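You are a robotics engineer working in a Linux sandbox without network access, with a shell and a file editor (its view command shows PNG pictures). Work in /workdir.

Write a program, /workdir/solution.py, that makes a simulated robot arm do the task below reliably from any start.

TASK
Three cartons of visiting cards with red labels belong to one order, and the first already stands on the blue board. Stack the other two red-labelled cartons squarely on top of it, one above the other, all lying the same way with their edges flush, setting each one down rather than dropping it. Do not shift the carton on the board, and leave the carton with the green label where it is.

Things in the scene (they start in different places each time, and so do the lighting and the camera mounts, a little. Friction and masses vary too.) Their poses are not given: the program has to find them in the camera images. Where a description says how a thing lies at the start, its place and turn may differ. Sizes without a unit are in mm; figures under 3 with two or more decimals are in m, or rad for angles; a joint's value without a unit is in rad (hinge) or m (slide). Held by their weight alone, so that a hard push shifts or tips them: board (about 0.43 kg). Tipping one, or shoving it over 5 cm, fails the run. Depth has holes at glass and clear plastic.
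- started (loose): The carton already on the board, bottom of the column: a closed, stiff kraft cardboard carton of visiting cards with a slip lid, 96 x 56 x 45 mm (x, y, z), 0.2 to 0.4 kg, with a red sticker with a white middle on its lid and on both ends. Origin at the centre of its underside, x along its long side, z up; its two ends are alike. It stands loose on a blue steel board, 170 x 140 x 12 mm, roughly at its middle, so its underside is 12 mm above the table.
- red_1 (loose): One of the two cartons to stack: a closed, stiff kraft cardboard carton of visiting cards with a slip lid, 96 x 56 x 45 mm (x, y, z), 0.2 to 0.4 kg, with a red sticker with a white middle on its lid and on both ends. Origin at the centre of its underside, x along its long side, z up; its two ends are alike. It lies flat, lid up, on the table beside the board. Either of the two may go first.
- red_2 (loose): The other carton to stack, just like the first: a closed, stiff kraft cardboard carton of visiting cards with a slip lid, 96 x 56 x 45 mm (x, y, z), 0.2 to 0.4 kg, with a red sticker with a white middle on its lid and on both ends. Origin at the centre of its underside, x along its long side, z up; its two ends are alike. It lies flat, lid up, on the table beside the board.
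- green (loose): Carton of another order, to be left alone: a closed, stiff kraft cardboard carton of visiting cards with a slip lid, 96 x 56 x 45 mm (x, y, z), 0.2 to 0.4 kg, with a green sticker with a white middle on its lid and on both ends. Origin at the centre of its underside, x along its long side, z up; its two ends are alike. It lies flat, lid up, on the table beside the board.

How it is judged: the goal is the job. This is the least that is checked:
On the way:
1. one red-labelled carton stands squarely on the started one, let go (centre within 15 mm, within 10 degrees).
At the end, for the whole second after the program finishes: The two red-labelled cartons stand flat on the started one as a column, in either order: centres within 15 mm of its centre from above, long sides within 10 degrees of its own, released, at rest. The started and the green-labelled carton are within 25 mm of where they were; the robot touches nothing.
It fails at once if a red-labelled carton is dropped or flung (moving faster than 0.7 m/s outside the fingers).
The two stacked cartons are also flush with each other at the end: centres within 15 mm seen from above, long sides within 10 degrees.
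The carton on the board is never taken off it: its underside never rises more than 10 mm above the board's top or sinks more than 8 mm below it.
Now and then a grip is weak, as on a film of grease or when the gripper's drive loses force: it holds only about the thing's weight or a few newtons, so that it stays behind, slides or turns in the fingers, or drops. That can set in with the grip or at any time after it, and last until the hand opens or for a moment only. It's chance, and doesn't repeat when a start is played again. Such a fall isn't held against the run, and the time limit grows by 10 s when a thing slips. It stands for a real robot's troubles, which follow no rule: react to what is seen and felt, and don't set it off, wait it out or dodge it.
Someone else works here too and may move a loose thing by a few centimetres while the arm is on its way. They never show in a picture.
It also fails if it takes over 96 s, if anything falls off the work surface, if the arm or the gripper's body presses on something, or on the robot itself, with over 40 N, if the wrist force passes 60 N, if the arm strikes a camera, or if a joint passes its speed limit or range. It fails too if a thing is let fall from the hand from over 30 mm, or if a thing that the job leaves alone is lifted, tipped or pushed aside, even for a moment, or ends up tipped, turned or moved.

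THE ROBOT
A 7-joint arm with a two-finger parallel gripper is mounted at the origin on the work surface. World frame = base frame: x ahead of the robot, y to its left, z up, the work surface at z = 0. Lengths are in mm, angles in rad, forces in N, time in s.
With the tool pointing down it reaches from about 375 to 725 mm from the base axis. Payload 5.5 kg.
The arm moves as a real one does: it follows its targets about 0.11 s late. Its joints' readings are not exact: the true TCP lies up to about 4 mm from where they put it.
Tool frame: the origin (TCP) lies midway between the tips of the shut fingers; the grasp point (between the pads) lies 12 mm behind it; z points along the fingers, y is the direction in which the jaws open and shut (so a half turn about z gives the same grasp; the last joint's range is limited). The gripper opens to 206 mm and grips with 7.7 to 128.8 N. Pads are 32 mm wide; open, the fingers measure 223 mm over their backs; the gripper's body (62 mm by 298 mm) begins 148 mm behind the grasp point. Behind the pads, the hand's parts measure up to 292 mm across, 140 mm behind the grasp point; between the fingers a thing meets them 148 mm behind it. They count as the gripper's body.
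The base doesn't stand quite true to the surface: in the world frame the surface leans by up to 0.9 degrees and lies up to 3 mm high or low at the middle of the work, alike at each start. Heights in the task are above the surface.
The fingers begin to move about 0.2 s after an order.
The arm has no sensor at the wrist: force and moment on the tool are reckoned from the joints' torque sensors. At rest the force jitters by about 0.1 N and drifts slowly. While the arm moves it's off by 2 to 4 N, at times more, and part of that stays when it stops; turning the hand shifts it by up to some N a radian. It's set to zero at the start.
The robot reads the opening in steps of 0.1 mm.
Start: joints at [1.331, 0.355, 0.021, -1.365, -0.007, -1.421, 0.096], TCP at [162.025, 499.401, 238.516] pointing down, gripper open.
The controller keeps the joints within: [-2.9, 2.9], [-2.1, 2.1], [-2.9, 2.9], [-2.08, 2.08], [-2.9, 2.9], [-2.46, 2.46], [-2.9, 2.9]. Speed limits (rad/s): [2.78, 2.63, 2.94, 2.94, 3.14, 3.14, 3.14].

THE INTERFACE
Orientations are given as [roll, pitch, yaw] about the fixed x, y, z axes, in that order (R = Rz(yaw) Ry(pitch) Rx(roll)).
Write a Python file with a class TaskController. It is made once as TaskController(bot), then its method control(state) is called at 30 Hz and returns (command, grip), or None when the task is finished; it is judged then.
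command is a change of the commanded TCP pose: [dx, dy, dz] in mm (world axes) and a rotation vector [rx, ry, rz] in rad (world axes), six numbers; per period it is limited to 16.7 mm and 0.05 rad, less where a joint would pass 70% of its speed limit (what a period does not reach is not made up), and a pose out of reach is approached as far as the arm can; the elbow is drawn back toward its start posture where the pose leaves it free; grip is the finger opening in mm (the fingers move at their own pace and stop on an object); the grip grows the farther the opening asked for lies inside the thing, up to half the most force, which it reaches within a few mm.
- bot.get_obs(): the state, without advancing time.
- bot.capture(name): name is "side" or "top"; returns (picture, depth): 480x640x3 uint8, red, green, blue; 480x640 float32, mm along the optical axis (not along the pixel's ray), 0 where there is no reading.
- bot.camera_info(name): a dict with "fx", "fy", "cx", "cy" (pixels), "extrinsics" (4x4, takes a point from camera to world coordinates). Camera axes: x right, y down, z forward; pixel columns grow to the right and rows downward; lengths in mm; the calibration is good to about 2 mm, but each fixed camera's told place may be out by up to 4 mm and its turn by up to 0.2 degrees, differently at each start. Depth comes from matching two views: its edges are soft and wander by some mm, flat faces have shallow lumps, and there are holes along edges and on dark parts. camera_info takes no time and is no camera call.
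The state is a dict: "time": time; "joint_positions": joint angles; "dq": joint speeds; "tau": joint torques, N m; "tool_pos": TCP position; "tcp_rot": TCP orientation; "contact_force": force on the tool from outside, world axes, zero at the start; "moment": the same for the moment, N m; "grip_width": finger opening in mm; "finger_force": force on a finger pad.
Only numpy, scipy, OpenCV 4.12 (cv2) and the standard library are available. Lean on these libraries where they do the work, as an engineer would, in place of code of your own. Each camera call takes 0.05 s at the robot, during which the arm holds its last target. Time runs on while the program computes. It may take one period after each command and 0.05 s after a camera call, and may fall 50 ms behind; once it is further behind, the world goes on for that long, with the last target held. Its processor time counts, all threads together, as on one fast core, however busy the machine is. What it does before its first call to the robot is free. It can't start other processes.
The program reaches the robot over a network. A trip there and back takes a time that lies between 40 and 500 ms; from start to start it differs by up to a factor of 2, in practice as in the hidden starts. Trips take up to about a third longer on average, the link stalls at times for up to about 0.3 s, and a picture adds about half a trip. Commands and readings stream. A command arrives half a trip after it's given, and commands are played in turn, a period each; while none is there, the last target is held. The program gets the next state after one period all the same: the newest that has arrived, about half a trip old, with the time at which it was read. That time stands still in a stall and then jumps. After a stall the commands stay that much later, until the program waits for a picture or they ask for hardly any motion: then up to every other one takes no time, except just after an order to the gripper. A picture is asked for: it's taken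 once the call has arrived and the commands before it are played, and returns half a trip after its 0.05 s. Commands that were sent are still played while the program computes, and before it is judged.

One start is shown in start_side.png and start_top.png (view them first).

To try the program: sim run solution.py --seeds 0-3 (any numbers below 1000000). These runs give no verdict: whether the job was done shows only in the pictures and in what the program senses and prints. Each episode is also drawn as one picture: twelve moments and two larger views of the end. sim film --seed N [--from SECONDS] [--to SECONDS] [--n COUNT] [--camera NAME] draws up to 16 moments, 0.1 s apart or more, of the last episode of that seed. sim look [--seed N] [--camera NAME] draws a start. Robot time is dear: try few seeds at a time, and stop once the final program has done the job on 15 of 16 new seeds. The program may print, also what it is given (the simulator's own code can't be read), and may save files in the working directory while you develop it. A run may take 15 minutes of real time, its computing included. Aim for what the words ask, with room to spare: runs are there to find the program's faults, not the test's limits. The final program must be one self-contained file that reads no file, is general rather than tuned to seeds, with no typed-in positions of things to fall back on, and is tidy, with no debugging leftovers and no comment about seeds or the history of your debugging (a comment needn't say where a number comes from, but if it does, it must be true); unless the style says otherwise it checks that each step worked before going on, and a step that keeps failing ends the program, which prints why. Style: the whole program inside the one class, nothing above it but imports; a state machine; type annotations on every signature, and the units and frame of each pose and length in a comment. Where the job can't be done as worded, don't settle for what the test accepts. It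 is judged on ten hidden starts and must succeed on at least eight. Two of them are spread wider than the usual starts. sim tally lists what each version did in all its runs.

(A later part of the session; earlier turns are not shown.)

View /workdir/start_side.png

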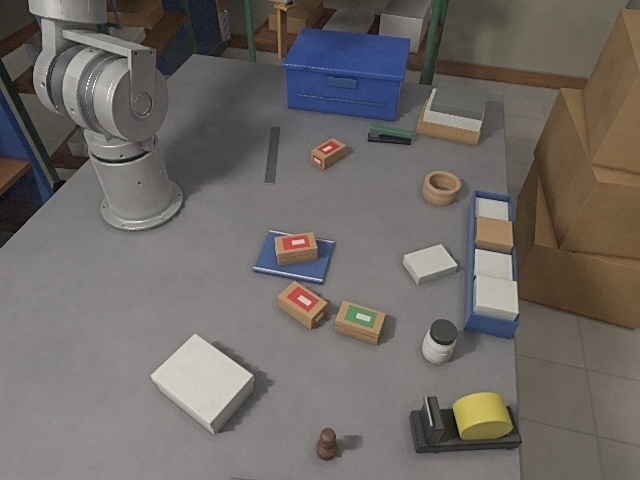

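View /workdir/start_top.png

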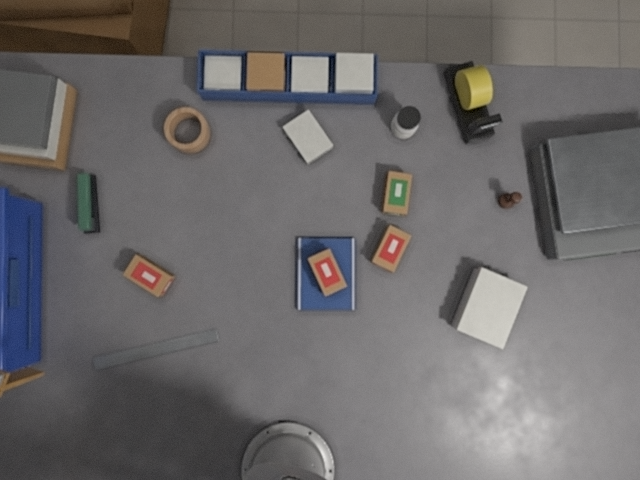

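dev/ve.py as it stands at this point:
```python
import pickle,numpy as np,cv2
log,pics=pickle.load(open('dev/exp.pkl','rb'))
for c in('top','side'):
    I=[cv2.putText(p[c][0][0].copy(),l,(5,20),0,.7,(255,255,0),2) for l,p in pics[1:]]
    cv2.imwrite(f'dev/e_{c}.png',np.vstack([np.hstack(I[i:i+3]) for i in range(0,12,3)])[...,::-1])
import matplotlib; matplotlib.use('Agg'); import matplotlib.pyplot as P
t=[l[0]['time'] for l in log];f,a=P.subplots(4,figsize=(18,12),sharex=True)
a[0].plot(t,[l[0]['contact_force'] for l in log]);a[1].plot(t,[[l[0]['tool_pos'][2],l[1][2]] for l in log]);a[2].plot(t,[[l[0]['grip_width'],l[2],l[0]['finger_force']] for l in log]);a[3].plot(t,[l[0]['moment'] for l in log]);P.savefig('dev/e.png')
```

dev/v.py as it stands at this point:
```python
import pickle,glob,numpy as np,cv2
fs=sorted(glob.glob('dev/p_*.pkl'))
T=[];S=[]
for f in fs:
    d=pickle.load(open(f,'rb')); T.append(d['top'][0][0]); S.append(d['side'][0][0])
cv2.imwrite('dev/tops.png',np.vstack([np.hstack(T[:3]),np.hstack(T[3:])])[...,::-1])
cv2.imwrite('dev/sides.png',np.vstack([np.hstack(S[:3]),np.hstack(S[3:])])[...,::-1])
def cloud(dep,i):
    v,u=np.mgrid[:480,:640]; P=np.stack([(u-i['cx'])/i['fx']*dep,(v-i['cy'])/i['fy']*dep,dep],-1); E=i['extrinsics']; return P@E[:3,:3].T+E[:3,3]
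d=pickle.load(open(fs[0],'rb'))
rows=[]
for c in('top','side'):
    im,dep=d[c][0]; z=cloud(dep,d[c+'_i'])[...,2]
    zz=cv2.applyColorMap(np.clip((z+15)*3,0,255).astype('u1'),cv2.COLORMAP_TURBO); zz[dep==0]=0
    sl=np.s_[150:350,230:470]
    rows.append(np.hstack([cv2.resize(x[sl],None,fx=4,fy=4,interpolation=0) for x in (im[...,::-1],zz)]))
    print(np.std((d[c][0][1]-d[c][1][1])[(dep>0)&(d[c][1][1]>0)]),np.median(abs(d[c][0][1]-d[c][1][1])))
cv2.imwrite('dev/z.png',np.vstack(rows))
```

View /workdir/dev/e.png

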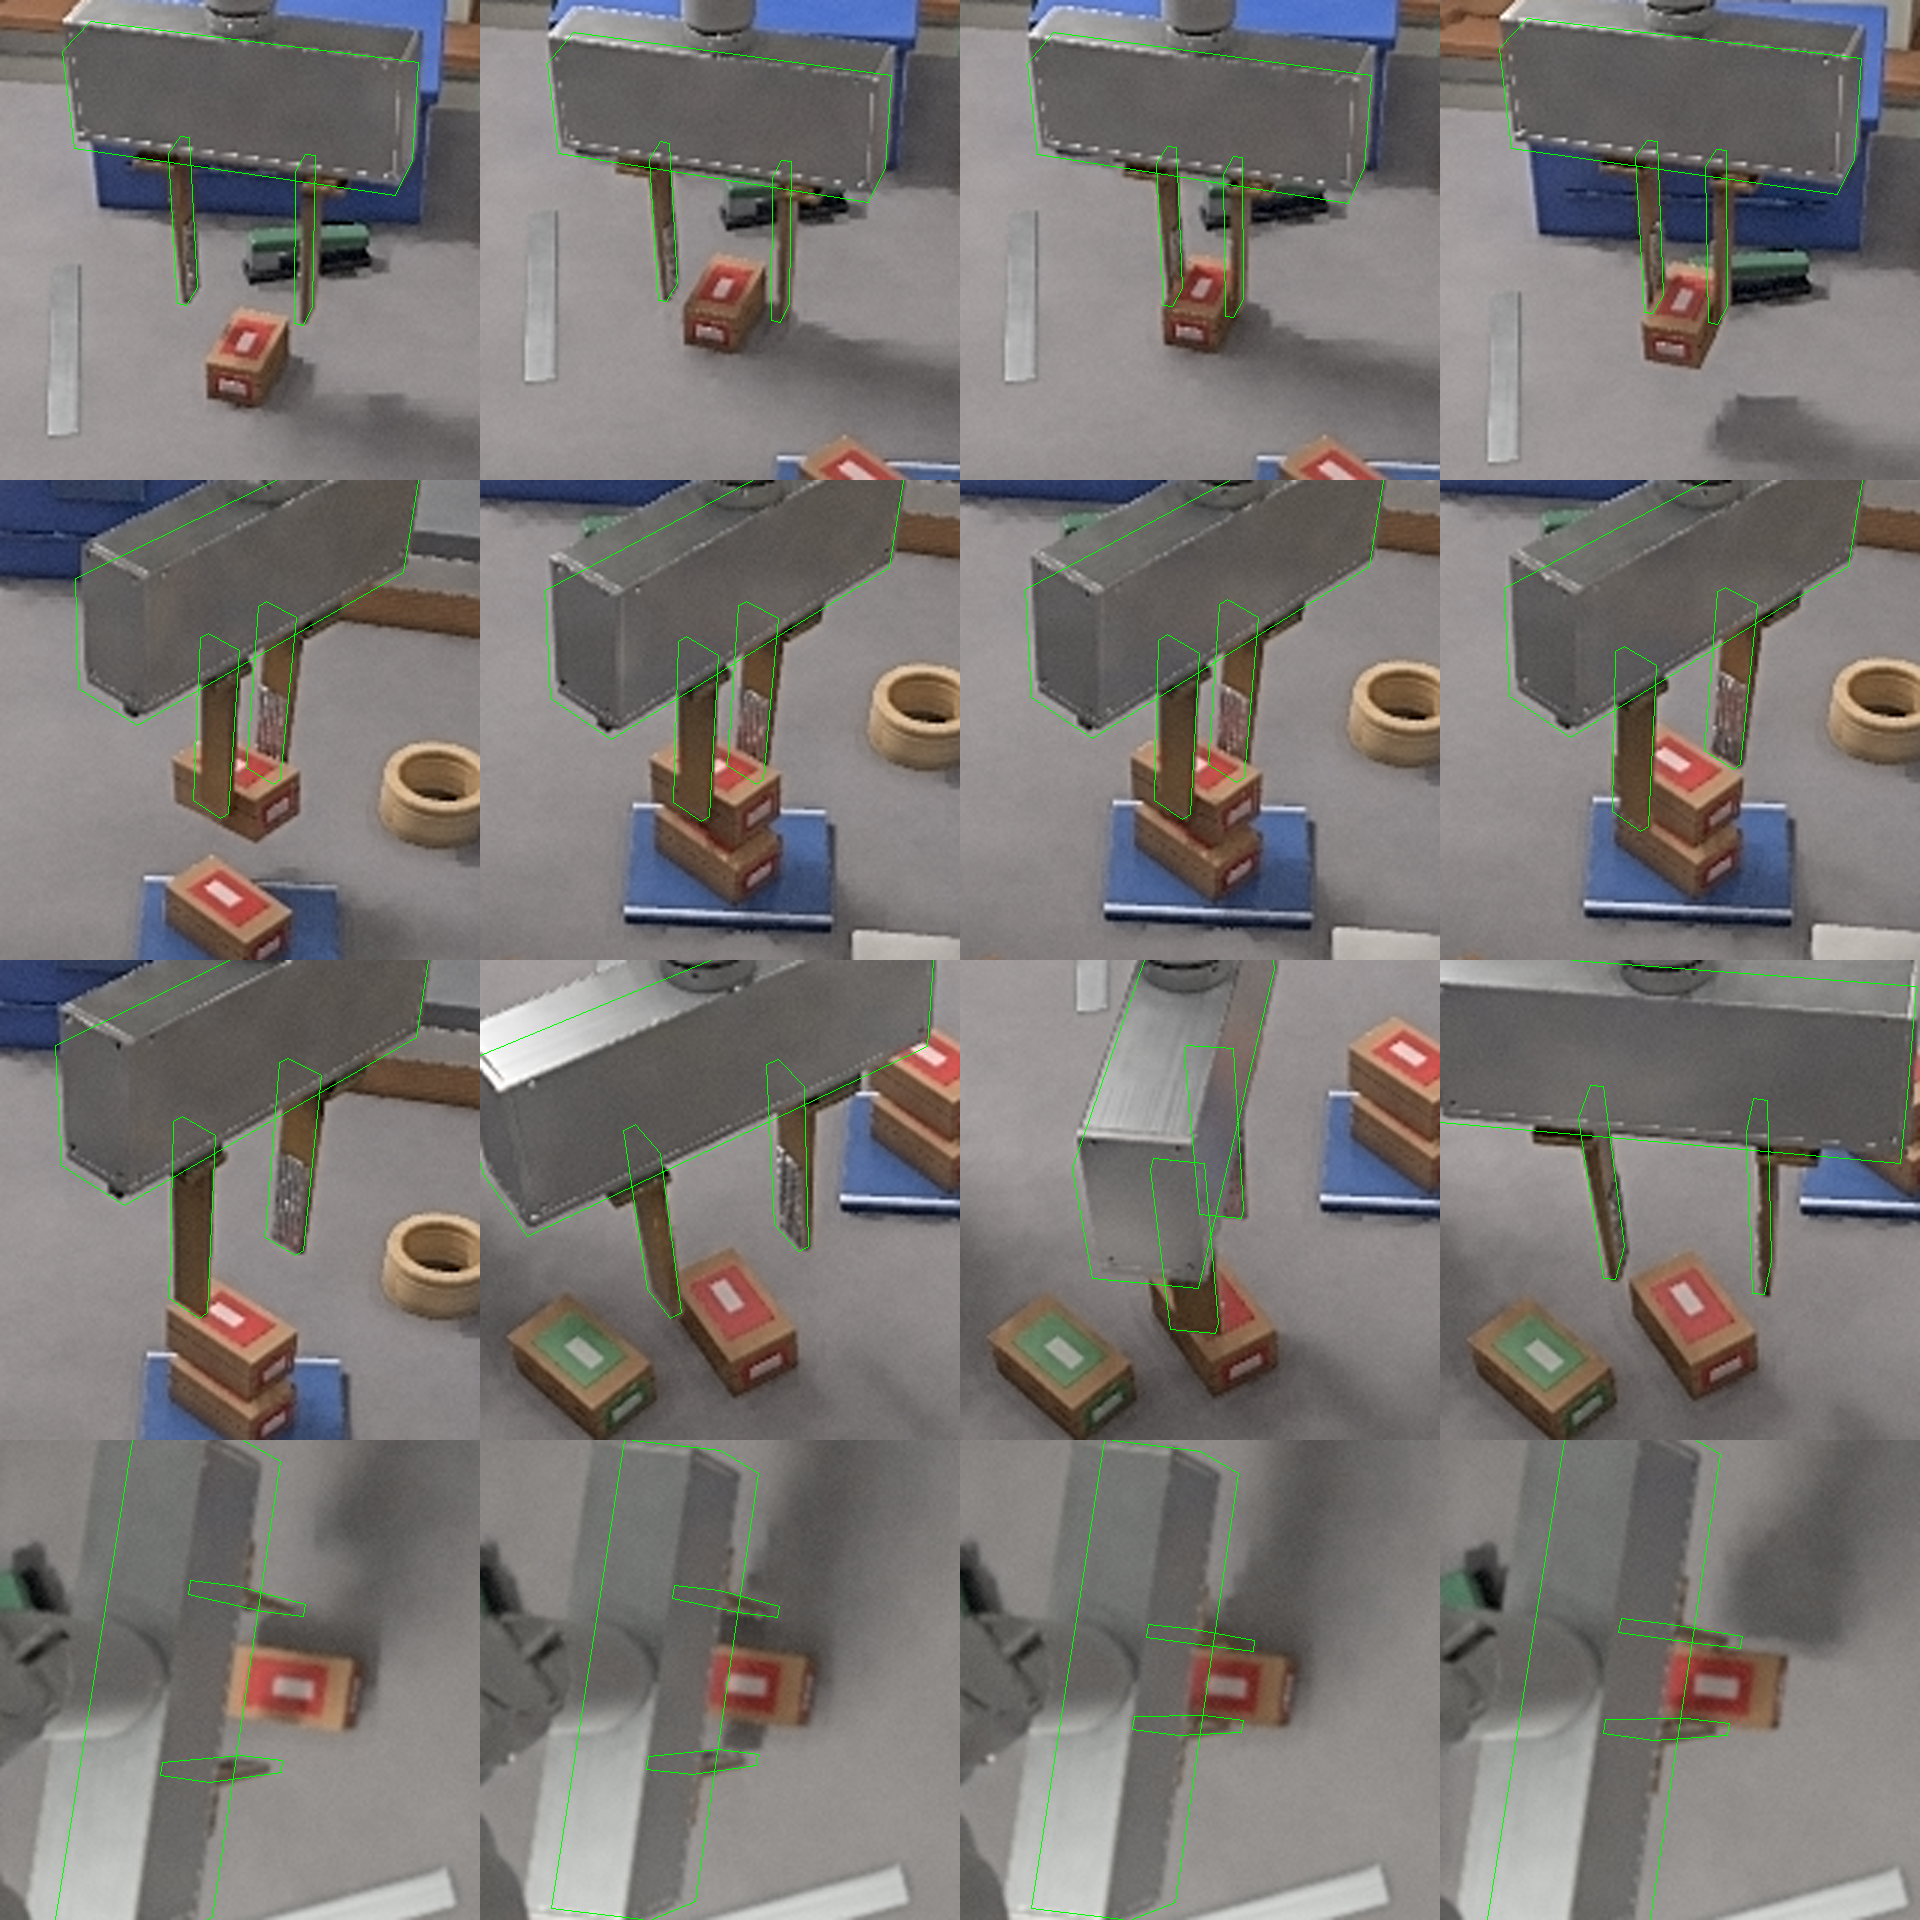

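```bash
cd /workdir; cat > solution.py <<'E'
import itertools
from dataclasses import dataclass
from typing import Any, Generator, Optional

import cv2
import numpy as np
from scipy import ndimage
from scipy.optimize import least_squares
from scipy.spatial.transform import Rotation


class TaskController:
    """Stacks the two loose red-labelled cartons on the one that stands on the board.

    State machine, one round per carton:

        survey -> approach -> grasp -> carry -> set_down -> inspect -> survey ... -> done
                                |                  ^           |
                                +-- (on column) ---+           +-> grasp (if not flush)

    A failed check leads to recover and from there to survey. Each state is a generator that
    yields one command per period and returns the name of the next state.

    Lengths are in mm, angles in rad, forces in N, times in s. A pose is [x, y, z, roll, pitch,
    yaw] in the table frame: the world frame, leaned so that z is the height above the surface.
    A lid pose is the centre of a carton's lid, x along its long side, z up. A hand pose is the
    TCP with z pointing up the fingers and the jaws moving along y.
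    """

    Steps = Generator[np.ndarray, None, Any]

    class Fault(Exception):
        """A step did not work."""

    @dataclass
    class View:
        """One picture, with the camera's place in the table frame."""
        intrinsics: np.ndarray  # 3x3, pixels
        camera: np.ndarray      # 4x4, camera frame to table frame, mm
        redness: np.ndarray     # per pixel: about 0.3 on a red sticker, 0 on kraft, white or grey
        points: np.ndarray      # per pixel: xyz in the table frame, mm; NaN without depth
        hidden: np.ndarray      # per pixel: true where the hand may be in the way

    PERIOD = 1 / 30                        # s
    TIME_LIMIT = 96.0                      # s
    MAX_FAULTS = 4                         # per state
    MAX_ADJUSTMENTS = 2                    # per carton

    CARTON = np.array([96.0, 56.0, 45.0])  # mm, lid frame
    STICKER = np.array([62.0, 40.0])       # mm, lid frame, centred on the lid
    BOARD = 12.0                           # mm, thickness
    RED = 0.17                             # redness that parts a sticker from the rest
    REACH = (375.0, 725.0)                 # mm from the base axis
    MIDDLE = np.array([550.0, 0.0, 0.0])   # mm, world and table frame: middle of the reach
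    WRIST_TURN = 2.3                       # rad, hand yaw allowed either side of the arm's azimuth

    TRAVEL_HEIGHT = 190.0                  # mm, table frame: empty fingertips clear a full column
    CLEARANCE = 20.0                       # mm between the hand or its load and what it passes over
    SQUEEZE = 10.0                         # mm, opening asked for inside the carton
    FLUSH = (2.5, np.radians(2.0))         # mm and rad, lid to lid: no adjustment below this
    ACCEPTED = (6.0, np.radians(4.0))      # mm and rad, lid to lid: the most that may remain

    def __init__(self, bot: Any) -> None:
        self.bot = bot
        self.obs: dict = {}
        self.stale = 0                          # periods since the readings last advanced
        self.lean = Rotation.identity()         # table frame to world frame, about MIDDLE
        self.cameras: dict = {}                 # name: (4x4 camera to table frame in mm, depth scale)
        self.cmd = np.zeros(6)                  # commanded hand pose
        self.park = np.zeros(6)                 # hand pose clear of both cameras' views
        self.grip = 206.0                       # mm, commanded opening
        self.column: list = []                  # lid poses of the finished cartons, bottom first
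        self.clutter = np.empty((0, 3))         # mm, table frame: points on all but the chosen carton
        self.lid = np.zeros(6)                  # lid pose of the chosen carton where it last rested
        self.axis = 1                           # lid axis that is gripped: 0 length, 1 width
        self.pick = np.zeros(6)                 # hand pose of the grasp
        self.in_hand: Optional[np.ndarray] = None  # 4x4, lid frame to hand frame, while holding
        self.adjustments = 0
        self.faults: dict = {}
        self.states = {"calibrate": self._calibrate, "survey": self._survey,
                       "approach": self._approach, "grasp": self._grasp, "carry": self._carry,
                       "set_down": self._set_down, "inspect": self._inspect,
                       "recover": self._recover}
        self.state = "calibrate"
        self.steps = self._calibrate()

    def control(self, state: dict) -> Optional[tuple]:
        self.stale = self.stale + 1 if state["time"] == self.obs.get("time") else 0
        self.obs = state
        while True:
            try:
                return next(self.steps), self.grip
            except StopIteration as finished:
                self.state = finished.value
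            except self.Fault as fault:
                print(f"{state['time']:.1f} s, {self.state}: {fault}")
                self.faults[self.state] = self.faults.get(self.state, 0) + 1
                if self.faults[self.state] >= self.MAX_FAULTS:
                    print(f"Giving up: {self.state} keeps failing ({fault}).")
                    return None
                self.state = "recover" if self.column else "calibrate"
            if self.state == "done":
                print("The column of three cartons stands.")
                return None
            self.steps = self.states[self.state]()

    # ------------------------------------------------------------------ states

    def _calibrate(self) -> Steps:
        """Levels both cameras on the table, makes them agree and finds the started carton."""
        self.cameras, self.lean = {}, Rotation.identity()
        yield np.zeros(6)
        lids, leans = {}, []
        for name in ("top", "side"):
            shot = self.bot.capture(name)
            leans.append(self._level_camera(name, shot))
            view = self._view(name, shot)
            lids[name] = (self._find_lids(view) if name == "top"
                          else [self._resting_lid(view, lid) for lid in lids["top"]])
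        gaps = [top[:2] - side[:2] for top, side in zip(*lids.values()) if side is not None]
        started = [lid for lid in lids["top"] if self._level(lid) == 1]
        if not gaps or len(started) != 1:
            raise self.Fault("the carton on the board is not seen")
        gap = np.median(gaps, axis=0)  # mm, table frame
        self.cameras["top"][0][:2, 3] -= gap / 2
        self.cameras["side"][0][:2, 3] += gap / 2
        self.lean = Rotation.concatenate(leans).mean()
        self.column = started
        self.cmd = self._hand()
        self.park = self.cmd.copy()
        return "survey"

    def _survey(self) -> Steps:
        """Looks from above with the arm aside, checks the column and chooses the next carton."""
        yield from self._travel(self.park)
        view = self._look("top")
        lids = self._find_lids(view)
        near = [lid for lid in lids
                if self._level(lid) >= 1 and self._offset(lid, self.column[-1])[0] < 55]
        if not near:
            raise self.Fault("the column is not seen")
        top = max(near, key=lambda lid: lid[2])
        if self._level(top) > len(self.column):
            self.lid = top
        else:
            self.column = self.column[:self._level(top) - 1] + [top]
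            if len(self.column) == 3:
                return "done"
            loose = [lid for lid in lids if lid is not top and lid[2] < 2 * self.CARTON[2]]
            if not loose:
                raise self.Fault("no loose red-labelled carton lies lid up")
            others = self._raised_points(view)
            self.lid = max(loose, key=lambda lid: (round(self._plan_grasp(lid, others)[0] / 5), lid[1]))
            self.adjustments = 0
        self.clutter = self._without(self._raised_points(view), self.lid)
        return "approach"

    def _approach(self) -> Steps:
        """Goes to the carton, and looks again until it is still where the hand expects it."""
        for attempt in range(4):
            _, self.axis, self.pick, self.grip = self._plan_grasp(self.lid, self.clutter)
            above = self._at_height(self.pick, self._safe_height(self.pick, self.pick, 120.0))
            goal = self._viewpoint(self.lid, above, above, (0.0, 30.0, 60.0, 90.0, 130.0))
            yield from self._travel(goal)
            view = self._look("side")
            lid = self._resting_lid(view, self.lid)
            if lid is None:
                raise self.Fault("the carton is no longer seen")
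            distance, turn = self._offset(lid, self.lid)
            self.lid = lid
            fresh = self._raised_points(view)
            fresh = self._without(fresh[fresh[:, 2] < goal[2] - 10], lid)
            self.clutter = np.vstack([self._without(self.clutter, lid), fresh])
            score, axis, pick, opening = self._plan_grasp(lid, self.clutter)
            if distance < 10 and turn < 0.15 and (axis == self.axis or attempt):
                if score < 0:
                    raise self.Fault("there is no room for the fingers")
                self.axis, self.pick, self.grip = axis, pick, opening
                return "grasp"
        raise self.Fault("the carton keeps moving")

    def _grasp(self) -> Steps:
        """Feels its way down past the lid's edge, shuts the fingers and checks the grip."""
        width, lid_height = self.CARTON[self.axis], self.lid[2]
        yield from self._move(self._at_height(self.pick, self.cmd[2]), settle=False)
        yield from self._move(self._at_height(self.pick, lid_height + 8))
        lid = self._resting_lid(self._look("side"), self.lid)
        if lid is not None and self._offset(lid, self.lid)[0] > 8:
            self.lid = lid
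            return "approach"
        if (yield from self._descend(lid_height - 8, 14.0, 8.0)):
            raise self.Fault("a finger landed on something")
        yield from self._move(self.pick, speed=60.0)
        yield from self._set_grip(width - self.SQUEEZE)
        if abs(self.obs["grip_width"] - width) > 4 or self.obs["finger_force"] < 30:
            reading = f"{self.obs['grip_width']:.0f} mm, {self.obs['finger_force']:.0f} N"
            yield from self._set_grip(width + 20)
            raise self.Fault(f"the grip is not sound ({reading})")
        on_column = self._level(self.lid) > len(self.column)
        lid = self._resting_lid(self._look("side"), self.lid) if on_column else None
        self.in_hand = self._in_hand(self.lid if lid is None else lid)
        return "set_down" if on_column else "carry"

    def _carry(self) -> Steps:
        """Brings the carton beside the column, then measures both in one picture."""
        lid_goal = self.column[-1] + [0, 0, self.CARTON[2], 0, 0, 0]
        over = self._hand_for(lid_goal)
        beside = self._viewpoint(self.column[-1], self._at_height(over, over[2] + self.CLEARANCE),
                                 self.cmd, (115.0, 150.0))
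        hang = over[2] - self.column[-1][2]  # mm from the TCP down to the carton's underside
        height = max(self._safe_height(self.cmd, beside, 70.0) + hang, beside[2])
        yield from self._move(self._at_height(self.cmd, height), speed=150.0, settle=False)
        yield from self._move(self._at_height(beside, height), speed=250.0)
        for _ in range(3):
            view = self._look("side")
            support, held = self._resting_lid(view, self.column[-1]), self._held_lid(view)
            if support is not None and held is not None:
                self.column[-1], self.in_hand = support, self._in_hand(held)
                return "set_down"
            yield from self._move(self._clear_view_of_load())
        raise self.Fault("the column or the carton in the hand is not seen")

    def _set_down(self) -> Steps:
        """Lines the carton up over the column, lowers it until it touches and lets go."""
        goal = self._hand_for(self.column[-1] + [0, 0, self.CARTON[2], 0, 0, 0])
        on_column = self._level(self.lid) > len(self.column)
        gap = 5.0 if on_column else 15.0  # mm under the carton while it moves across
        height = max(self.cmd[2], goal[2] + gap)
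        yield from self._move(self._at_height(self.cmd, height), settle=False)
        yield from self._move(self._at_height(goal, height), speed=200.0, settle=False)
        yield from self._move(self._at_height(goal, goal[2] + gap))
        touched = yield from self._descend(goal[2] - 7, 7.0, 5.0)
        if touched and self._hand()[2] > goal[2] + 7 and not on_column:
            yield from self._move(self._at_height(self.cmd, self.cmd[2] + self.CLEARANCE))
            raise self.Fault("the carton touched too early")
        self.lid = self.column[-1] + [0, 0, self.CARTON[2], 0, 0, 0]
        if not touched:
            held = self._held_lid(self._look("side"))
            if held is None or held[2] > self.lid[2] + 5:
                raise self.Fault("the carton does not rest on the column")
        yield from self._release()
        return "inspect"

    def _inspect(self) -> Steps:
        """Draws the hand back and checks that the carton stands flush on the one below."""
        above = self._at_height(self.cmd, self.lid[2] + self.CLEARANCE)
        yield from self._move(above, speed=120.0, settle=False)
        above[4] = 0.0
        yield from self._move(self._viewpoint(self.lid, above, above, (0.0, 30.0, 60.0, 90.0, 130.0)))
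        lid = self._resting_lid(self._look("side"), self.lid)
        if lid is None or self._level(lid) != len(self.column) + 1:
            raise self.Fault("the carton is not seen on the column")
        distance, turn = self._offset(lid, self.column[-1])
        may_adjust = (self.adjustments < self.MAX_ADJUSTMENTS
                      and self.obs["time"] < self.TIME_LIMIT - 18 - 28 * (2 - len(self.column)))
        limit = self.FLUSH if may_adjust else self.ACCEPTED
        print(f"Carton {len(self.column) + 1} is {distance:.1f} mm and "
              f"{np.degrees(turn):.1f} degrees from the one below.")
        if distance < limit[0] and turn < limit[1]:
            self.column.append(lid)
            return "survey"
        self.adjustments += 1
        if self.adjustments > self.MAX_ADJUSTMENTS:
            raise self.Fault("the carton does not stand flush")
        self.lid = lid
        self.clutter = self._without(self.clutter, lid)
        _, self.axis, self.pick, self.grip = self._plan_grasp(lid, self.clutter)
        return "grasp"

    def _recover(self) -> Steps:
        """Frees the hand: a carton still held is measured anew, or else put back."""
        yield from self._settle()
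        self.cmd = self._hand()
        if self.in_hand is not None and not self._holding():
            self.in_hand = None
        if self.in_hand is not None:
            if self.faults.get("carry", 0) == 0:
                return "carry"
            yield from self._put_back()
        yield from self._move(self._at_height(self.cmd, max(self.cmd[2], self.TRAVEL_HEIGHT)),
                              speed=200.0, settle=False, guard=False)
        return "survey"

    def _put_back(self) -> Steps:
        """Sets the held carton down by touch where it was picked up, however it hangs."""
        hang = self.CARTON[0] / 2 + self.CLEARANCE  # mm, the most it can hang below the TCP
        height = max(self.cmd[2], self._safe_height(self.cmd, self.pick, 70.0) + hang)
        yield from self._move(self._at_height(self.cmd, height), settle=False)
        yield from self._move(self._at_height(self.pick, height), speed=250.0, settle=False)
        yield from self._move(self._at_height(self.pick, self.pick[2] + hang))
        yield from self._descend(self.pick[2] - 4, 14.0, 5.0)
        yield from self._release()

    # ------------------------------------------------------------------ planning

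    def _plan_grasp(self, lid: np.ndarray, points: np.ndarray) -> tuple:
        """Best grasp as (score, lid axis, hand pose, opening in mm); below 0 a finger has no room."""
        points = self._without(points, lid)
        points = points[np.linalg.norm(points[:, :2] - lid[:2], axis=1) < 200]
        centre = (self._matrix(lid) @ [0, 0, -self.CARTON[2] / 3, 1])[:3]
        sight = self.cameras["side"][0][:2, 3] - self.column[-1][:2]
        options = []
        for axis, depth in itertools.product((0, 1), (29.0, 19.0)):  # mm, fingertips below the lid
            quarter = (1 - axis) * np.pi / 2
            yaw = self._wrist_yaw(lid[5] + quarter, centre)
            hand = np.array([centre[0], centre[1], lid[2] - depth, 0.0, 0.0, yaw])
            x, y, z = np.abs(self._local(hand, points)).T
            if np.any((z > 135) & (x < 45) & (y < 165)):
                continue
            in_the_way = points[:, 2] > hand[2] - 8
            # How squarely the side camera will see between the fingers on the column, 0 to 1.
            seen = abs(np.cos(self.column[-1][5] + quarter - np.arctan2(sight[1], sight[0])))
            for play in np.arange(6.0, 22.0, 2.0):  # mm between each pad and the carton
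                inner = self.CARTON[axis] / 2 + play
                room = np.hypot(np.maximum(x - 16, 0), np.maximum(y - inner - 10, 0))[in_the_way]
                margin = min(play, room.min(initial=np.inf) - 4)
                score = margin if margin < 2 else min(margin, 14) + 0.1 * margin + 6 * seen + 0.3 * depth
                options.append((score, axis, hand, 2 * inner))
        if not options:
            raise self.Fault("there is no room for the hand")
        return max(options, key=lambda option: option[0])

    def _viewpoint(self, lid: np.ndarray, around: np.ndarray, start: np.ndarray, radii: tuple) -> np.ndarray:
        """Hand pose at one of the radii (mm) from `around`, near `start`, that leaves `lid` in sight."""
        eye = self.cameras["side"][0][:3, 3]
        grid = np.array(list(itertools.product(np.linspace(-42, 42, 7), np.linspace(-26, 26, 5), [0])))
        targets = self._apply(self._matrix(lid), grid)
        towards = (eye - targets) / np.linalg.norm(eye - targets, axis=1, keepdims=True)
        rays = targets[:, None] + towards[:, None] * np.arange(0.0, 500.0, 8.0)[:, None]
        boxes = self._hand_boxes(self.grip)
        if self.in_hand is not None:
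            boxes.append((np.array([-55.0, -55.0, -25.0]), np.array([55.0, 55.0, 35.0])))
        options = []
        for radius, bearing in itertools.product(radii, np.arange(0, 2 * np.pi, np.pi / 6)):
            hand = around + [radius * np.cos(bearing), radius * np.sin(bearing), 0, 0, 0, 0]
            if radius and not self.REACH[0] < np.hypot(*hand[:2]) < self.REACH[1] - 25:
                continue
            hand[2] = max(hand[2], self._safe_height(hand, hand, 80.0))
            local = self._local(hand, rays)
            blocked = np.any([((local > low) & (local < high)).all(-1).any(-1) for low, high in boxes], axis=0)
            options.append((600 * blocked.mean() + np.linalg.norm(hand[:3] - start[:3]), hand))
        return min(options, key=lambda option: option[0])[1]

    def _clear_view_of_load(self) -> np.ndarray:
        """Hand pose beside the column from which the side camera looks between the fingers."""
        sight = self.cameras["side"][0][:2, 3] - self.cmd[:2]
        hand = np.r_[self.column[-1][:2], self.cmd[2:]]
        hand[5] = self._wrist_yaw(np.arctan2(sight[1], sight[0]), hand)
        return self._viewpoint(self.column[-1], hand, self.cmd, (160.0,))

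    def _safe_height(self, start: np.ndarray, goal: np.ndarray, radius: float) -> float:
        """Height (mm, table frame) that clears everything within `radius` mm of the hand's path."""
        path = self._path(start, goal, np.linspace(0, 1, 1 if start is goal else 12))[:, :2]
        highest = self.CARTON[2]
        lids = np.array([self.column[-1][:3], self.lid[:3]])
        for points, reach in ((self.clutter, radius), (lids, radius + self.CARTON[0] / 2)):
            near = np.linalg.norm(points[:, None, :2] - path, axis=2).min(axis=1) < reach
            highest = points[near, 2].max(initial=highest)
        return highest + self.CLEARANCE

    def _hand_for(self, lid_goal: np.ndarray) -> np.ndarray:
        """Hand pose that brings the held carton to `lid_goal`, either end first."""
        options = []
        for turn in (0.0, np.pi):
            hand = self._pose(self._matrix(lid_goal + [0, 0, 0, 0, 0, turn]) @ np.linalg.inv(self.in_hand))
            azimuth = np.arctan2(hand[1], hand[0])
            hand[5] = azimuth + self._wrap(hand[5] - azimuth, 2 * np.pi)
            if abs(hand[5] - azimuth) < self.WRIST_TURN + 0.3:
                options.append(hand)
        return min(options, key=lambda hand: abs(hand[5] - self.cmd[5]))

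    def _wrist_yaw(self, yaw: float, place: np.ndarray) -> float:
        """`yaw` or its half turn: within the wrist's range at `place`, and with the least turning."""
        azimuth = np.arctan2(place[1], place[0])
        now = self.cmd[5] - np.arctan2(self.cmd[1], self.cmd[0])
        turn = now + self._wrap(yaw - azimuth - now, np.pi)
        return azimuth + (turn if abs(turn) < self.WRIST_TURN - 0.3 else self._wrap(turn, np.pi))

    # ------------------------------------------------------------------ motion

    def _travel(self, goal: np.ndarray) -> Steps:
        """Moves the empty hand to `goal` over whatever stands between."""
        if np.linalg.norm(goal[:3] - self.cmd[:3]) < 1 and abs(goal[5] - self.cmd[5]) < 0.01:
            return
        height = self._safe_height(self.cmd, goal, 130.0) + 10
        yield from self._move(self._at_height(self.cmd, max(self.cmd[2], height)), settle=False)
        yield from self._move(self._at_height(goal, max(goal[2], height)), settle=False)
        yield from self._move(goal)

    def _move(self, goal: np.ndarray, speed: float = 380.0, settle: bool = True, guard: bool = True) -> Steps:
        """Moves smoothly to the hand pose `goal` at up to `speed` mm/s."""
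        start, force = self.cmd.copy(), self.obs["contact_force"].copy()
        samples = self._path(start, goal, np.linspace(0, 1, 10))
        length = np.linalg.norm(np.diff(samples[:, :3], axis=0), axis=1).sum()
        turn = np.linalg.norm(goal[3:] - start[3:])
        if length > 0.1 or turn > 0.001:
            duration = 1.5 * max(length / speed, turn / 1.25, np.sqrt(length / 450), np.sqrt(turn / 3))
            t = np.linspace(0, 1, int(duration / self.PERIOD) + 3)[1:]
            for pose in self._path(start, goal, t * t * (3 - 2 * t)):
                yield self._command(pose)
                self._check_load()
                if guard and np.linalg.norm(self.obs["contact_force"]) > np.linalg.norm(force) + 20:
                    raise self.Fault("the hand met something")
        if settle:
            yield from self._settle()
            self._check_load()
            error = self._hand() - goal
            if np.linalg.norm(error[:3]) > 3 or np.linalg.norm(error[3:]) > 0.01:
                self.cmd = self._hand()
                yield from self._move(goal, speed, settle=False)
                yield from self._settle()
                if np.linalg.norm(self._hand()[:3] - goal[:3]) > 6:
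                    raise self.Fault("the arm does not reach its goal")

    def _descend(self, floor: float, speed: float, limit: float) -> Steps:
        """Sinks at `speed` mm/s to height `floor`; stops and returns True on `limit` N of support."""
        free = self.obs["contact_force"][2]
        waited = 0
        while self.obs["contact_force"][2] < free + limit:
            self._check_load()
            waited += self.cmd[2] <= floor and not self.stale
            if waited > 6:
                return False
            step = 0.0 if self.stale > 2 else speed * self.PERIOD
            yield self._command(self._at_height(self.cmd, max(self.cmd[2] - step, floor)))
        yield self._command(self._at_height(self.cmd, max(self.cmd[2], self._hand()[2] - 0.5)))
        return True

    def _settle(self) -> Steps:
        """Holds the target until the readings show the arm at rest."""
        recent = []
        while True:
            yield np.zeros(6)
            if self.stale:
                continue
            recent.append(self._hand())
            scale = np.array([1, 1, 1, 200, 200, 200])  # mm per mm and per rad
            still = len(recent) > 4 and np.linalg.norm((recent[-1] - recent[-4]) * scale) < 0.4
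            arrived = np.linalg.norm((recent[-1] - self.cmd) * scale) < 3
            if (still and (arrived or len(recent) > 20)) or len(recent) > 60:
                return

    def _set_grip(self, opening: float) -> Steps:
        """Orders an opening (mm) and waits until the fingers have moved and stopped."""
        self.grip, before, widths = opening, self.obs["grip_width"], []
        while len(widths) < 50:
            yield np.zeros(6)
            if not self.stale:
                widths.append(self.obs["grip_width"])
            if len(widths) > 4 and abs(widths[-1] - before) > 3 and np.ptp(widths[-4:]) < 0.6:
                return

    def _release(self) -> Steps:
        self.in_hand = None
        opening = self.CARTON[self.axis] + 24
        yield from self._set_grip(opening)
        if self.obs["grip_width"] < opening - 6:
            raise self.Fault("the fingers do not open")

    def _holding(self) -> bool:
        return self.obs["grip_width"] > self.CARTON[self.axis] - self.SQUEEZE / 2

    def _check_load(self) -> None:
        if self.in_hand is not None and not self._holding():
            raise self.Fault("the carton slipped out of the fingers")

    def _command(self, pose: np.ndarray) -> np.ndarray:
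        """The step (mm and rotation vector, world axes) that takes the target to a hand pose."""
        turn = Rotation.from_euler("xyz", pose[3:]) * Rotation.from_euler("xyz", self.cmd[3:]).inv()
        step = self.lean.apply([pose[:3] - self.cmd[:3], turn.as_rotvec()]).ravel()
        self.cmd = pose.copy()
        return step

    def _hand(self) -> np.ndarray:
        """The hand pose as last read."""
        place = self.lean.inv().apply(self.obs["tool_pos"] - self.MIDDLE) + self.MIDDLE
        turn = self.lean.inv() * Rotation.from_euler("xyz", self.obs["tcp_rot"])
        pose = np.r_[place, (turn * Rotation.from_euler("x", np.pi)).as_euler("xyz")]
        pose[5] = self.cmd[5] + self._wrap(pose[5] - self.cmd[5], 2 * np.pi)
        return pose

    # ------------------------------------------------------------------ vision

    def _level_camera(self, name: str, shot: tuple) -> Rotation:
        """Stores a camera pose that puts the table at z = 0 and returns the lean it saw."""
        camera = np.array(self.bot.camera_info(name)["extrinsics"], dtype=float)
        self.cameras[name] = (camera, 1.0)
        points = self._view(name, shot).points[::3, ::3].reshape(-1, 3) - self.MIDDLE
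        points = points[(np.abs(points) < [250, 450, 20]).all(axis=1)]
        design, plane = np.c_[points[:, :2], np.ones(len(points))], np.array([0, 0, np.median(points[:, 2])])
        for gate in (8.0, 5.0, 4.0):  # mm
            flat = np.abs(design @ plane - points[:, 2]) < gate
            plane = np.linalg.lstsq(design[flat], points[flat, 2], rcond=None)[0]
        lean = Rotation.from_rotvec([plane[1], -plane[0], 0.0])
        # The table's seeming height is put down half to the depth's scale, half to the camera's place.
        scale = 1 + plane[2] / 2 / camera[2, 3]
        camera[:3, :3] = lean.inv().as_matrix() @ camera[:3, :3]
        camera[:3, 3] = lean.inv().apply(camera[:3, 3] - self.MIDDLE - [0, 0, plane[2] / 2]) + self.MIDDLE
        self.cameras[name] = (camera, scale)
        return lean

    def _look(self, name: str) -> View:
        return self._view(name, self.bot.capture(name))

    def _view(self, name: str, shot: tuple) -> View:
        info, (camera, scale) = self.bot.camera_info(name), self.cameras[name]
        intrinsics = np.array([[info["fx"], 0, info["cx"]], [0, info["fy"], info["cy"]], [0, 0, 1]])
        red, green, blue = cv2.split(shot[0].astype(np.float32))
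        redness = (red - 2 * green + np.minimum(blue, green)) / (red + green + blue + 20)
        depth = cv2.medianBlur(shot[1], 3) * np.float32(scale)
        depth[depth <= 0] = np.nan
        rows, columns = np.indices(depth.shape, dtype=np.float32)
        to_table = np.c_[camera[:3, :3] @ np.linalg.inv(intrinsics), camera[:3, 3]]
        points = cv2.transform(cv2.merge([columns * depth, rows * depth, depth]), to_table)
        view = self.View(intrinsics, camera, redness, points, np.zeros(depth.shape, np.uint8))
        hand = self._matrix(self._hand())
        for low, high in self._hand_boxes(self.obs["grip_width"]):
            if self.in_hand is not None or self.grip < self.CARTON[self.axis]:
                low = np.maximum(low, [-np.inf, -np.inf, self.lid[2] - self.pick[2]])
            corners = self._apply(hand, np.array(list(itertools.product(*zip(low, high)))))
            outline = cv2.convexHull(np.round(self._project(view, corners)).astype(np.int32))
            cv2.fillConvexPoly(view.hidden, outline, 1)
        view.hidden = view.hidden.astype(bool)
        return view

    def _hand_boxes(self, opening: float) -> list:
        """Fingers, body and wrist as (low, high) corners in the hand frame, mm, with a margin."""
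        inner = opening / 2
        return [(np.array(low), np.array(high)) for low, high in (
            ((-21, inner - 4, -4), (21, inner + 16, 160)), ((-21, -inner - 16, -4), (21, 4 - inner, 160)),
            ((-37, -155, 152), (37, 155, 285)), ((-50, -50, 285), (50, 50, 450)))]

    def _raised_points(self, view: View) -> np.ndarray:
        """Points (mm, table frame) on the tops of the things within reach, the hand left out."""
        height = cv2.medianBlur(np.nan_to_num(view.points[..., 2]), 5)
        smooth = cv2.morphologyEx(height, cv2.MORPH_GRADIENT, np.ones((3, 3), np.uint8)) < 14
        keep = smooth & ~view.hidden & (height > 8) & (height < 220) & (view.points[..., 0] > 200)
        points = np.dstack([view.points[..., :2], height])[::2, ::2][keep[::2, ::2]]
        return points[np.hypot(points[:, 0], points[:, 1]) < self.REACH[1] + 150]

    def _find_lids(self, view: View) -> list:
        """Lid poses of all red-labelled cartons that show their lid."""
        radius = np.hypot(view.points[..., 0], view.points[..., 1])
        red = (view.redness > self.RED) & (view.points[..., 2] > 25) & (radius < self.REACH[1] + 100)
        labels, _ = ndimage.label(red)
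        lids = []
        for label, window in enumerate(ndimage.find_objects(labels), 1):
            points = view.points[window][labels[window] == label]
            if len(points) < 100:
                continue
            lid = self._resting_lid(view, np.r_[np.median(points, axis=0), 0, 0, 0], 20.0)
            if lid is not None and all(np.linalg.norm(lid[:3] - other[:3]) > 30 for other in lids):
                lids.append(lid)
        return lids

    def _resting_lid(self, view: View, guess: np.ndarray, radius: float = 56.0) -> Optional[np.ndarray]:
        """Lid pose of a carton lying within `radius` mm of `guess` and at about its height."""
        turns = [[0, 0, yaw] for yaw in guess[5] + np.radians(np.arange(-90, 90, 5))]
        start = self._match(view, guess, turns, radius, 10.0)
        if start is None:
            return None
        lid = self._refine(view, start, np.array([50, 50, 20, 0.1, 0.1, 1]))
        if lid is None:
            return None
        heights = self.CARTON[2] + np.r_[0, self.BOARD + self.CARTON[2] * np.arange(3)]
        height = heights[np.argmin(np.abs(heights - lid[2]))]
        if abs(height - lid[2]) > 5 or np.hypot(*lid[3:5]) > np.radians(6):
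            return lid
        ray = lid[:3] - view.camera[:3, 3]
        flat = np.r_[lid[:3] + ray * (height - lid[2]) / ray[2], 0, 0, lid[5]]
        return self._refine(view, flat, np.array([50, 50, 0, 0, 0, 1]))

    def _held_lid(self, view: View) -> Optional[np.ndarray]:
        """Lid pose of the carton in the hand, which may have slid or turned about the jaws' axis."""
        hand = self._hand()
        guess = self._pose(self._matrix(hand) @ self.in_hand)
        guess[5] = hand[5] + (1 - self.axis) * np.pi / 2
        tilt = np.eye(3)[self.axis]  # roll for a grip on the length, pitch for one on the width
        turns = [tilt * angle + [0, 0, guess[5]] for angle in np.radians(np.arange(-42, 43, 7))]
        start = self._match(view, guess, turns, 30.0, 32.0)
        if start is None:
            return None
        lid = self._refine(view, start, np.r_[50, 50, 20, 0.3 * tilt[:2], 0.01])
        if lid is not None and np.hypot(*lid[3:5]) < np.radians(3):
            return self._refine(view, lid * [1, 1, 1, 0, 0, 1], np.array([50, 50, 20, 0, 0, 0.01]))
        return lid

    def _match(self, view: View, guess: np.ndarray, turns: list, radius: float, band: float) -> Optional[np.ndarray]:
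        """Rough lid pose by template matching: within `radius` mm of `guess`, `band` mm of its height."""
        window = self._window(view, guess, radius + 60)
        points, seen = view.points[window], ~view.hidden[window]
        red = (view.redness[window] > self.RED) & seen & (np.abs(points[..., 2] - guess[2]) < band)
        near = points[red & (np.linalg.norm(points[..., :2] - guess[:2], axis=-1) < radius + 15)]
        if len(near) < 15:
            return None
        anchor = np.r_[guess[:2], np.percentile(near[:, 2], 60)]
        evidence = np.dstack([red, seen & ~red]).astype(np.float32)
        cell = 2.0  # mm
        half = self.CARTON[:2] / 2
        y, x = np.abs(np.mgrid[-half[1]:half[1] + 1:cell, -half[0]:half[0] + 1:cell])
        sticker = (x < self.STICKER[0] / 2) & (y < self.STICKER[1] / 2)
        frame = sticker & ~((x < 23) & (y < 8))  # the white patch may lie toward either end
        template = np.dstack([1.0 * frame - ~sticker, -1.0 * frame]).astype(np.float32)
        y, x = np.mgrid[-half[1] - radius:half[1] + radius + 1:cell, -half[0] - radius:half[0] + radius + 1:cell]
        grid, corner = np.dstack([x, y, 0 * x]), [window[1].start, window[0].start]
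        options = []
        for turn in turns:
            plane = self._matrix(np.r_[anchor, turn])
            pixels = (self._project(view, self._apply(plane, grid)) - corner).astype(np.float32)
            scores = cv2.matchTemplate(cv2.remap(evidence, pixels, None, cv2.INTER_LINEAR), template, cv2.TM_CCORR)
            _, score, _, (column, row) = cv2.minMaxLoc(scores)
            centre = self._apply(plane, np.array([column * cell - radius, row * cell - radius, 0]))
            options.append((score, np.r_[centre, turn]))
        return max(options, key=lambda option: option[0])[1]

    def _refine(self, view: View, start: np.ndarray, freedom: np.ndarray) -> Optional[np.ndarray]:
        """Fits the sticker's outline and the lid's depth; each pose value may stray by about its `freedom`."""
        window, zoom = self._window(view, start, 60.0), 4
        redness, hidden = view.redness[window], view.hidden[window]
        red = redness[(redness > self.RED) & ~hidden]
        if len(red) < 15:
            return None
        fine = cv2.resize(redness, None, fx=zoom, fy=zoom, interpolation=cv2.INTER_CUBIC) > np.median(red) / 2
        contours, _ = cv2.findContours(fine.astype(np.uint8), cv2.RETR_LIST, cv2.CHAIN_APPROX_NONE)
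        pixels = (np.vstack(contours)[:, 0] + 0.5) / zoom - 0.5
        pixels = pixels[~hidden[tuple(np.round(pixels).astype(int).T[::-1])]] + [window[1].start, window[0].start]
        rays = np.c_[pixels, np.ones(len(pixels))] @ (view.camera[:3, :3] @ np.linalg.inv(view.intrinsics)).T
        points = view.points[window][~ndimage.binary_dilation(hidden, iterations=2)]
        free, pose = freedom > 0, start.copy()

        def outline(lid: np.ndarray, sights: np.ndarray) -> np.ndarray:
            """How far (mm, along lid x and y) each ray meets the lid outside the sticker."""
            eye, sights = self._local(lid, view.camera[:3, 3]), sights @ self._matrix(lid)[:3, :3]
            return np.abs(eye[:2] - sights[:, :2] * (eye[2] / sights[:, 2:])) - self.STICKER / 2

        def residuals(values: np.ndarray, edge: np.ndarray, face: np.ndarray) -> np.ndarray:
            lid = start.copy()
            lid[free] = values
            return np.r_[outline(lid, edge).max(axis=1) * 8 / np.sqrt(len(edge)),
                         self._local(lid, face)[:, 2] * 1.6 / np.sqrt(max(len(face), 1)),
                         (values - start[free]) / freedom[free]]

        for gate in (5.0, 3.0, 2.0):  # mm
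            edge = rays[np.abs(outline(pose, rays).max(axis=1)) < gate]
            face = points[(np.abs(self._local(pose, points)) < [38, 20, 3 * gate + 2]).all(axis=1)]
            if len(edge) < 60:
                return None
            pose[free] = least_squares(residuals, pose[free], args=(edge, face), method="lm",
                                       x_scale=np.r_[1, 1, 1, 0.03, 0.03, 0.03][free], xtol=1e-4, ftol=1e-4).x
        on_ends = outline(pose, edge).argmax(axis=1) == 0
        inside = (np.abs(self._local(pose, view.points[window])) < [29, 18, 10]).all(axis=-1) & ~hidden
        if min(on_ends.sum(), (~on_ends).sum()) < 15 or np.sum(redness[inside] > self.RED) <= 0.5 * inside.sum():
            return None
        return pose

    def _window(self, view: View, pose: np.ndarray, radius: float) -> tuple:
        """Row and column slices of the picture that hold everything within `radius` mm of a pose."""
        column, row = self._project(view, pose[:3])
        half = radius * view.intrinsics[0, 0] / ((pose[:3] - view.camera[:3, 3]) @ view.camera[:3, 2])
        return tuple(slice(max(int(middle - half), 0), max(int(middle + half) + 1, 1)) for middle in (row, column))

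    # ------------------------------------------------------------------ geometry

    def _level(self, lid: np.ndarray) -> int:
        """Place in a column on the board that a lid's height stands for; 0 on the table."""
        if lid[2] < self.CARTON[2] + self.BOARD / 2:
            return 0
        return int(round((lid[2] - self.BOARD) / self.CARTON[2]))

    def _offset(self, lid: np.ndarray, other: np.ndarray) -> tuple:
        """Distance (mm) and turn (rad) between two lids, seen from above."""
        return np.linalg.norm(lid[:2] - other[:2]), abs(self._wrap(lid[5] - other[5], np.pi))

    def _without(self, points: np.ndarray, lid: np.ndarray) -> np.ndarray:
        """The points that do not lie on, under or right beside a carton."""
        return points[(np.abs(self._local(lid, points)[:, :2]) > self.CARTON[:2] / 2 + 8).any(axis=1)]

    def _in_hand(self, lid: np.ndarray) -> np.ndarray:
        return np.linalg.inv(self._matrix(self._hand())) @ self._matrix(lid)

    def _local(self, pose: np.ndarray, points: np.ndarray) -> np.ndarray:
        """Table-frame points in the frame of a pose, mm."""
        return (points - pose[:3]) @ self._matrix(pose)[:3, :3]

    @staticmethod
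    def _project(view: View, points: np.ndarray) -> np.ndarray:
        """Pixels (column, row) of table-frame points."""
        pixels = (points - view.camera[:3, 3]) @ (view.camera[:3, :3] @ view.intrinsics.T)
        return pixels[..., :2] / pixels[..., 2:]

    @staticmethod
    def _path(start: np.ndarray, goal: np.ndarray, shares: np.ndarray) -> np.ndarray:
        """Poses at the given shares of the way, on an arc about the robot's base."""
        first, last = (np.r_[np.hypot(p[0], p[1]), np.arctan2(p[1], p[0]), p[2:]] for p in (start, goal))
        polar = first + np.outer(shares, last - first)
        return np.c_[polar[:, 0] * np.cos(polar[:, 1]), polar[:, 0] * np.sin(polar[:, 1]), polar[:, 2:]]

    @staticmethod
    def _at_height(pose: np.ndarray, height: float) -> np.ndarray:
        return np.r_[pose[:2], height, pose[3:]]

    @staticmethod
    def _matrix(pose: np.ndarray) -> np.ndarray:
        matrix = np.eye(4)
        matrix[:3, :3], matrix[:3, 3] = Rotation.from_euler("xyz", pose[3:]).as_matrix(), pose[:3]
        return matrix

    @staticmethod
    def _pose(matrix: np.ndarray) -> np.ndarray:
        return np.r_[matrix[:3, 3], Rotation.from_matrix(matrix[:3, :3]).as_euler("xyz")]

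    @staticmethod
    def _apply(matrix: np.ndarray, points: np.ndarray) -> np.ndarray:
        return points @ matrix[:3, :3].T + matrix[:3, 3]

    @staticmethod
    def _wrap(angle: float, period: float) -> float:
        return (angle + period / 2) % period - period / 2
E
cat > dev/off.py <<'E'
import sys,pickle,glob,time,numpy as np
sys.path.insert(0,'.');from solution import TaskController as T
np.set_printoptions(suppress=True,linewidth=200,precision=1)
def f(l): return None if l is None else np.r_[l[:3],np.degrees(l[3:])]
log,pics=pickle.load(open('dev/exp.pkl','rb'))
class B:
    def capture(s,n): s.k+=1; return s.d[n][s.k%len(s.d[n])]
    def camera_info(s,n): return s.d[n+'_i']
def mk(d):
    b=B();b.d=d;b.k=0;c=T(b);c.obs=log[0][0];list(c._calibrate());return c
for p in sorted(glob.glob('dev/p_*.pkl')):
    t=time.time();c=mk(pickle.load(open(p,'rb')));print('--',time.time()-t,np.degrees(c.lean.as_rotvec())*10)
    v=c._look('top');L=c._find_lids(v);s=c._look('side');s2=c._look('side')
    for l in L:
        a=c._resting_lid(s,l);fr=[f(c._refine(x,a,np.array([50,50,20,.3,.3,1]))-a) for x in(s,s2)]
        g=c._plan_grasp(l,c._raised_points(v))
        print(f(l),f(a-l)[[0,1,5]],'free',*fr,'grasp',round(g[0],1),g[1],g[2][2],g[3])
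TT=dict(start=0,hover=4.13,down=7.42,shut=9.43,lift=11.68,near=14.93,over=17.18,touch=19.01,open=20.77,up=23.06,hover2=26.8,hover3=29.21,hover4=32.45)
def dd(p): return {**{n:[p[n][0]] for n in p},**{n+'_i':p[n][1] for n in p}}
c=mk(dd(pics[0][1]));L=sorted(c._find_lids(c._look('top')),key=lambda l:l[1]);print([f(l) for l in L])
for n,p in pics[1:]:
    c.obs=min((s for s,_,_ in log),key=lambda s:abs(s['time']-TT[n]));c.bot.d=dd(p)
    if n=='shut': c.lid=L[2];c.pick=c._hand();c.in_hand=c._in_hand(L[2])
    if n=='open': c.in_hand=None
    t=time.time();v=c._look('side')
    if c.in_hand is not None:
        h=c._held_lid(v);print(n,f(h),None if h is None else f(c._pose(c._in_hand(h))),time.time()-t)
    else: print(n,f(c._resting_lid(v,L[2] if n in('hover','down') else L[1]+[0,0,45,0,0,0])),f(c._resting_lid(v,L[0])),time.time()-t)
E
OMP_NUM_THREADS=1 python3 dev/off.py
```

```text
-- 0.6831648349761963 [-4.  -2.3 -0. ]
[604.4 -85.7  57.    0.    0.  -89.8] [-0.2 -0.  -0.7] free [ 0.1 -1.3  1.3  0.8 -0.6 -0.3] [ 0.1 -1.5  1.6  0.4 -1.  -0.1] grasp 30.7 1 28.0 96.0
[ 586.9 -230.1   45.     0.     0.   -81.7] [-0.   0.8 -0.1] free [ 0.1 -0.5  0.7 -0.  -0.1  0. ] [ 0.  -0.1  0.1 -0.2 -0.2  0.2] grasp 30.5 1 16.0 92.0
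[485.9 279.3  45.    0.    0.  -66.2] [ 1.3 -1.6 -0.2] free [-0.1  0.9 -0.6 -1.1 -0.9  0.3] [ 0.1 -0.3  0.1 -0.8 -0.8  0.4] grasp 30.7 1 16.0 96.0
-- 0.5231709480285645 [-1.8 -1.8  0. ]
Traceback (most recent call last):
  File "/workdir/dev/off.py", line 15, in <module>
    a=c._resting_lid(s,l);fr=[f(c._refine(x,a,np.array([50,50,20,.3,.3,1]))-a) for x in(s,s2)]
                                ~~~~~~~~~^^^^^^^^^^^^^^^^^^^^^^^^^^^^^^^^^^
  File "/workdir/solution.py", line 618, in _refine
    window, zoom = self._window(view, start, 60.0), 4
                   ~~~~~~~~~~~~^^^^^^^^^^^^^^^^^^^
  File "/workdir/solution.py", line 658, in _window
    column, row = self._project(view, pose[:3])
                                      ~~~~^^^^
TypeError: 'NoneType' object is not subscriptable
```

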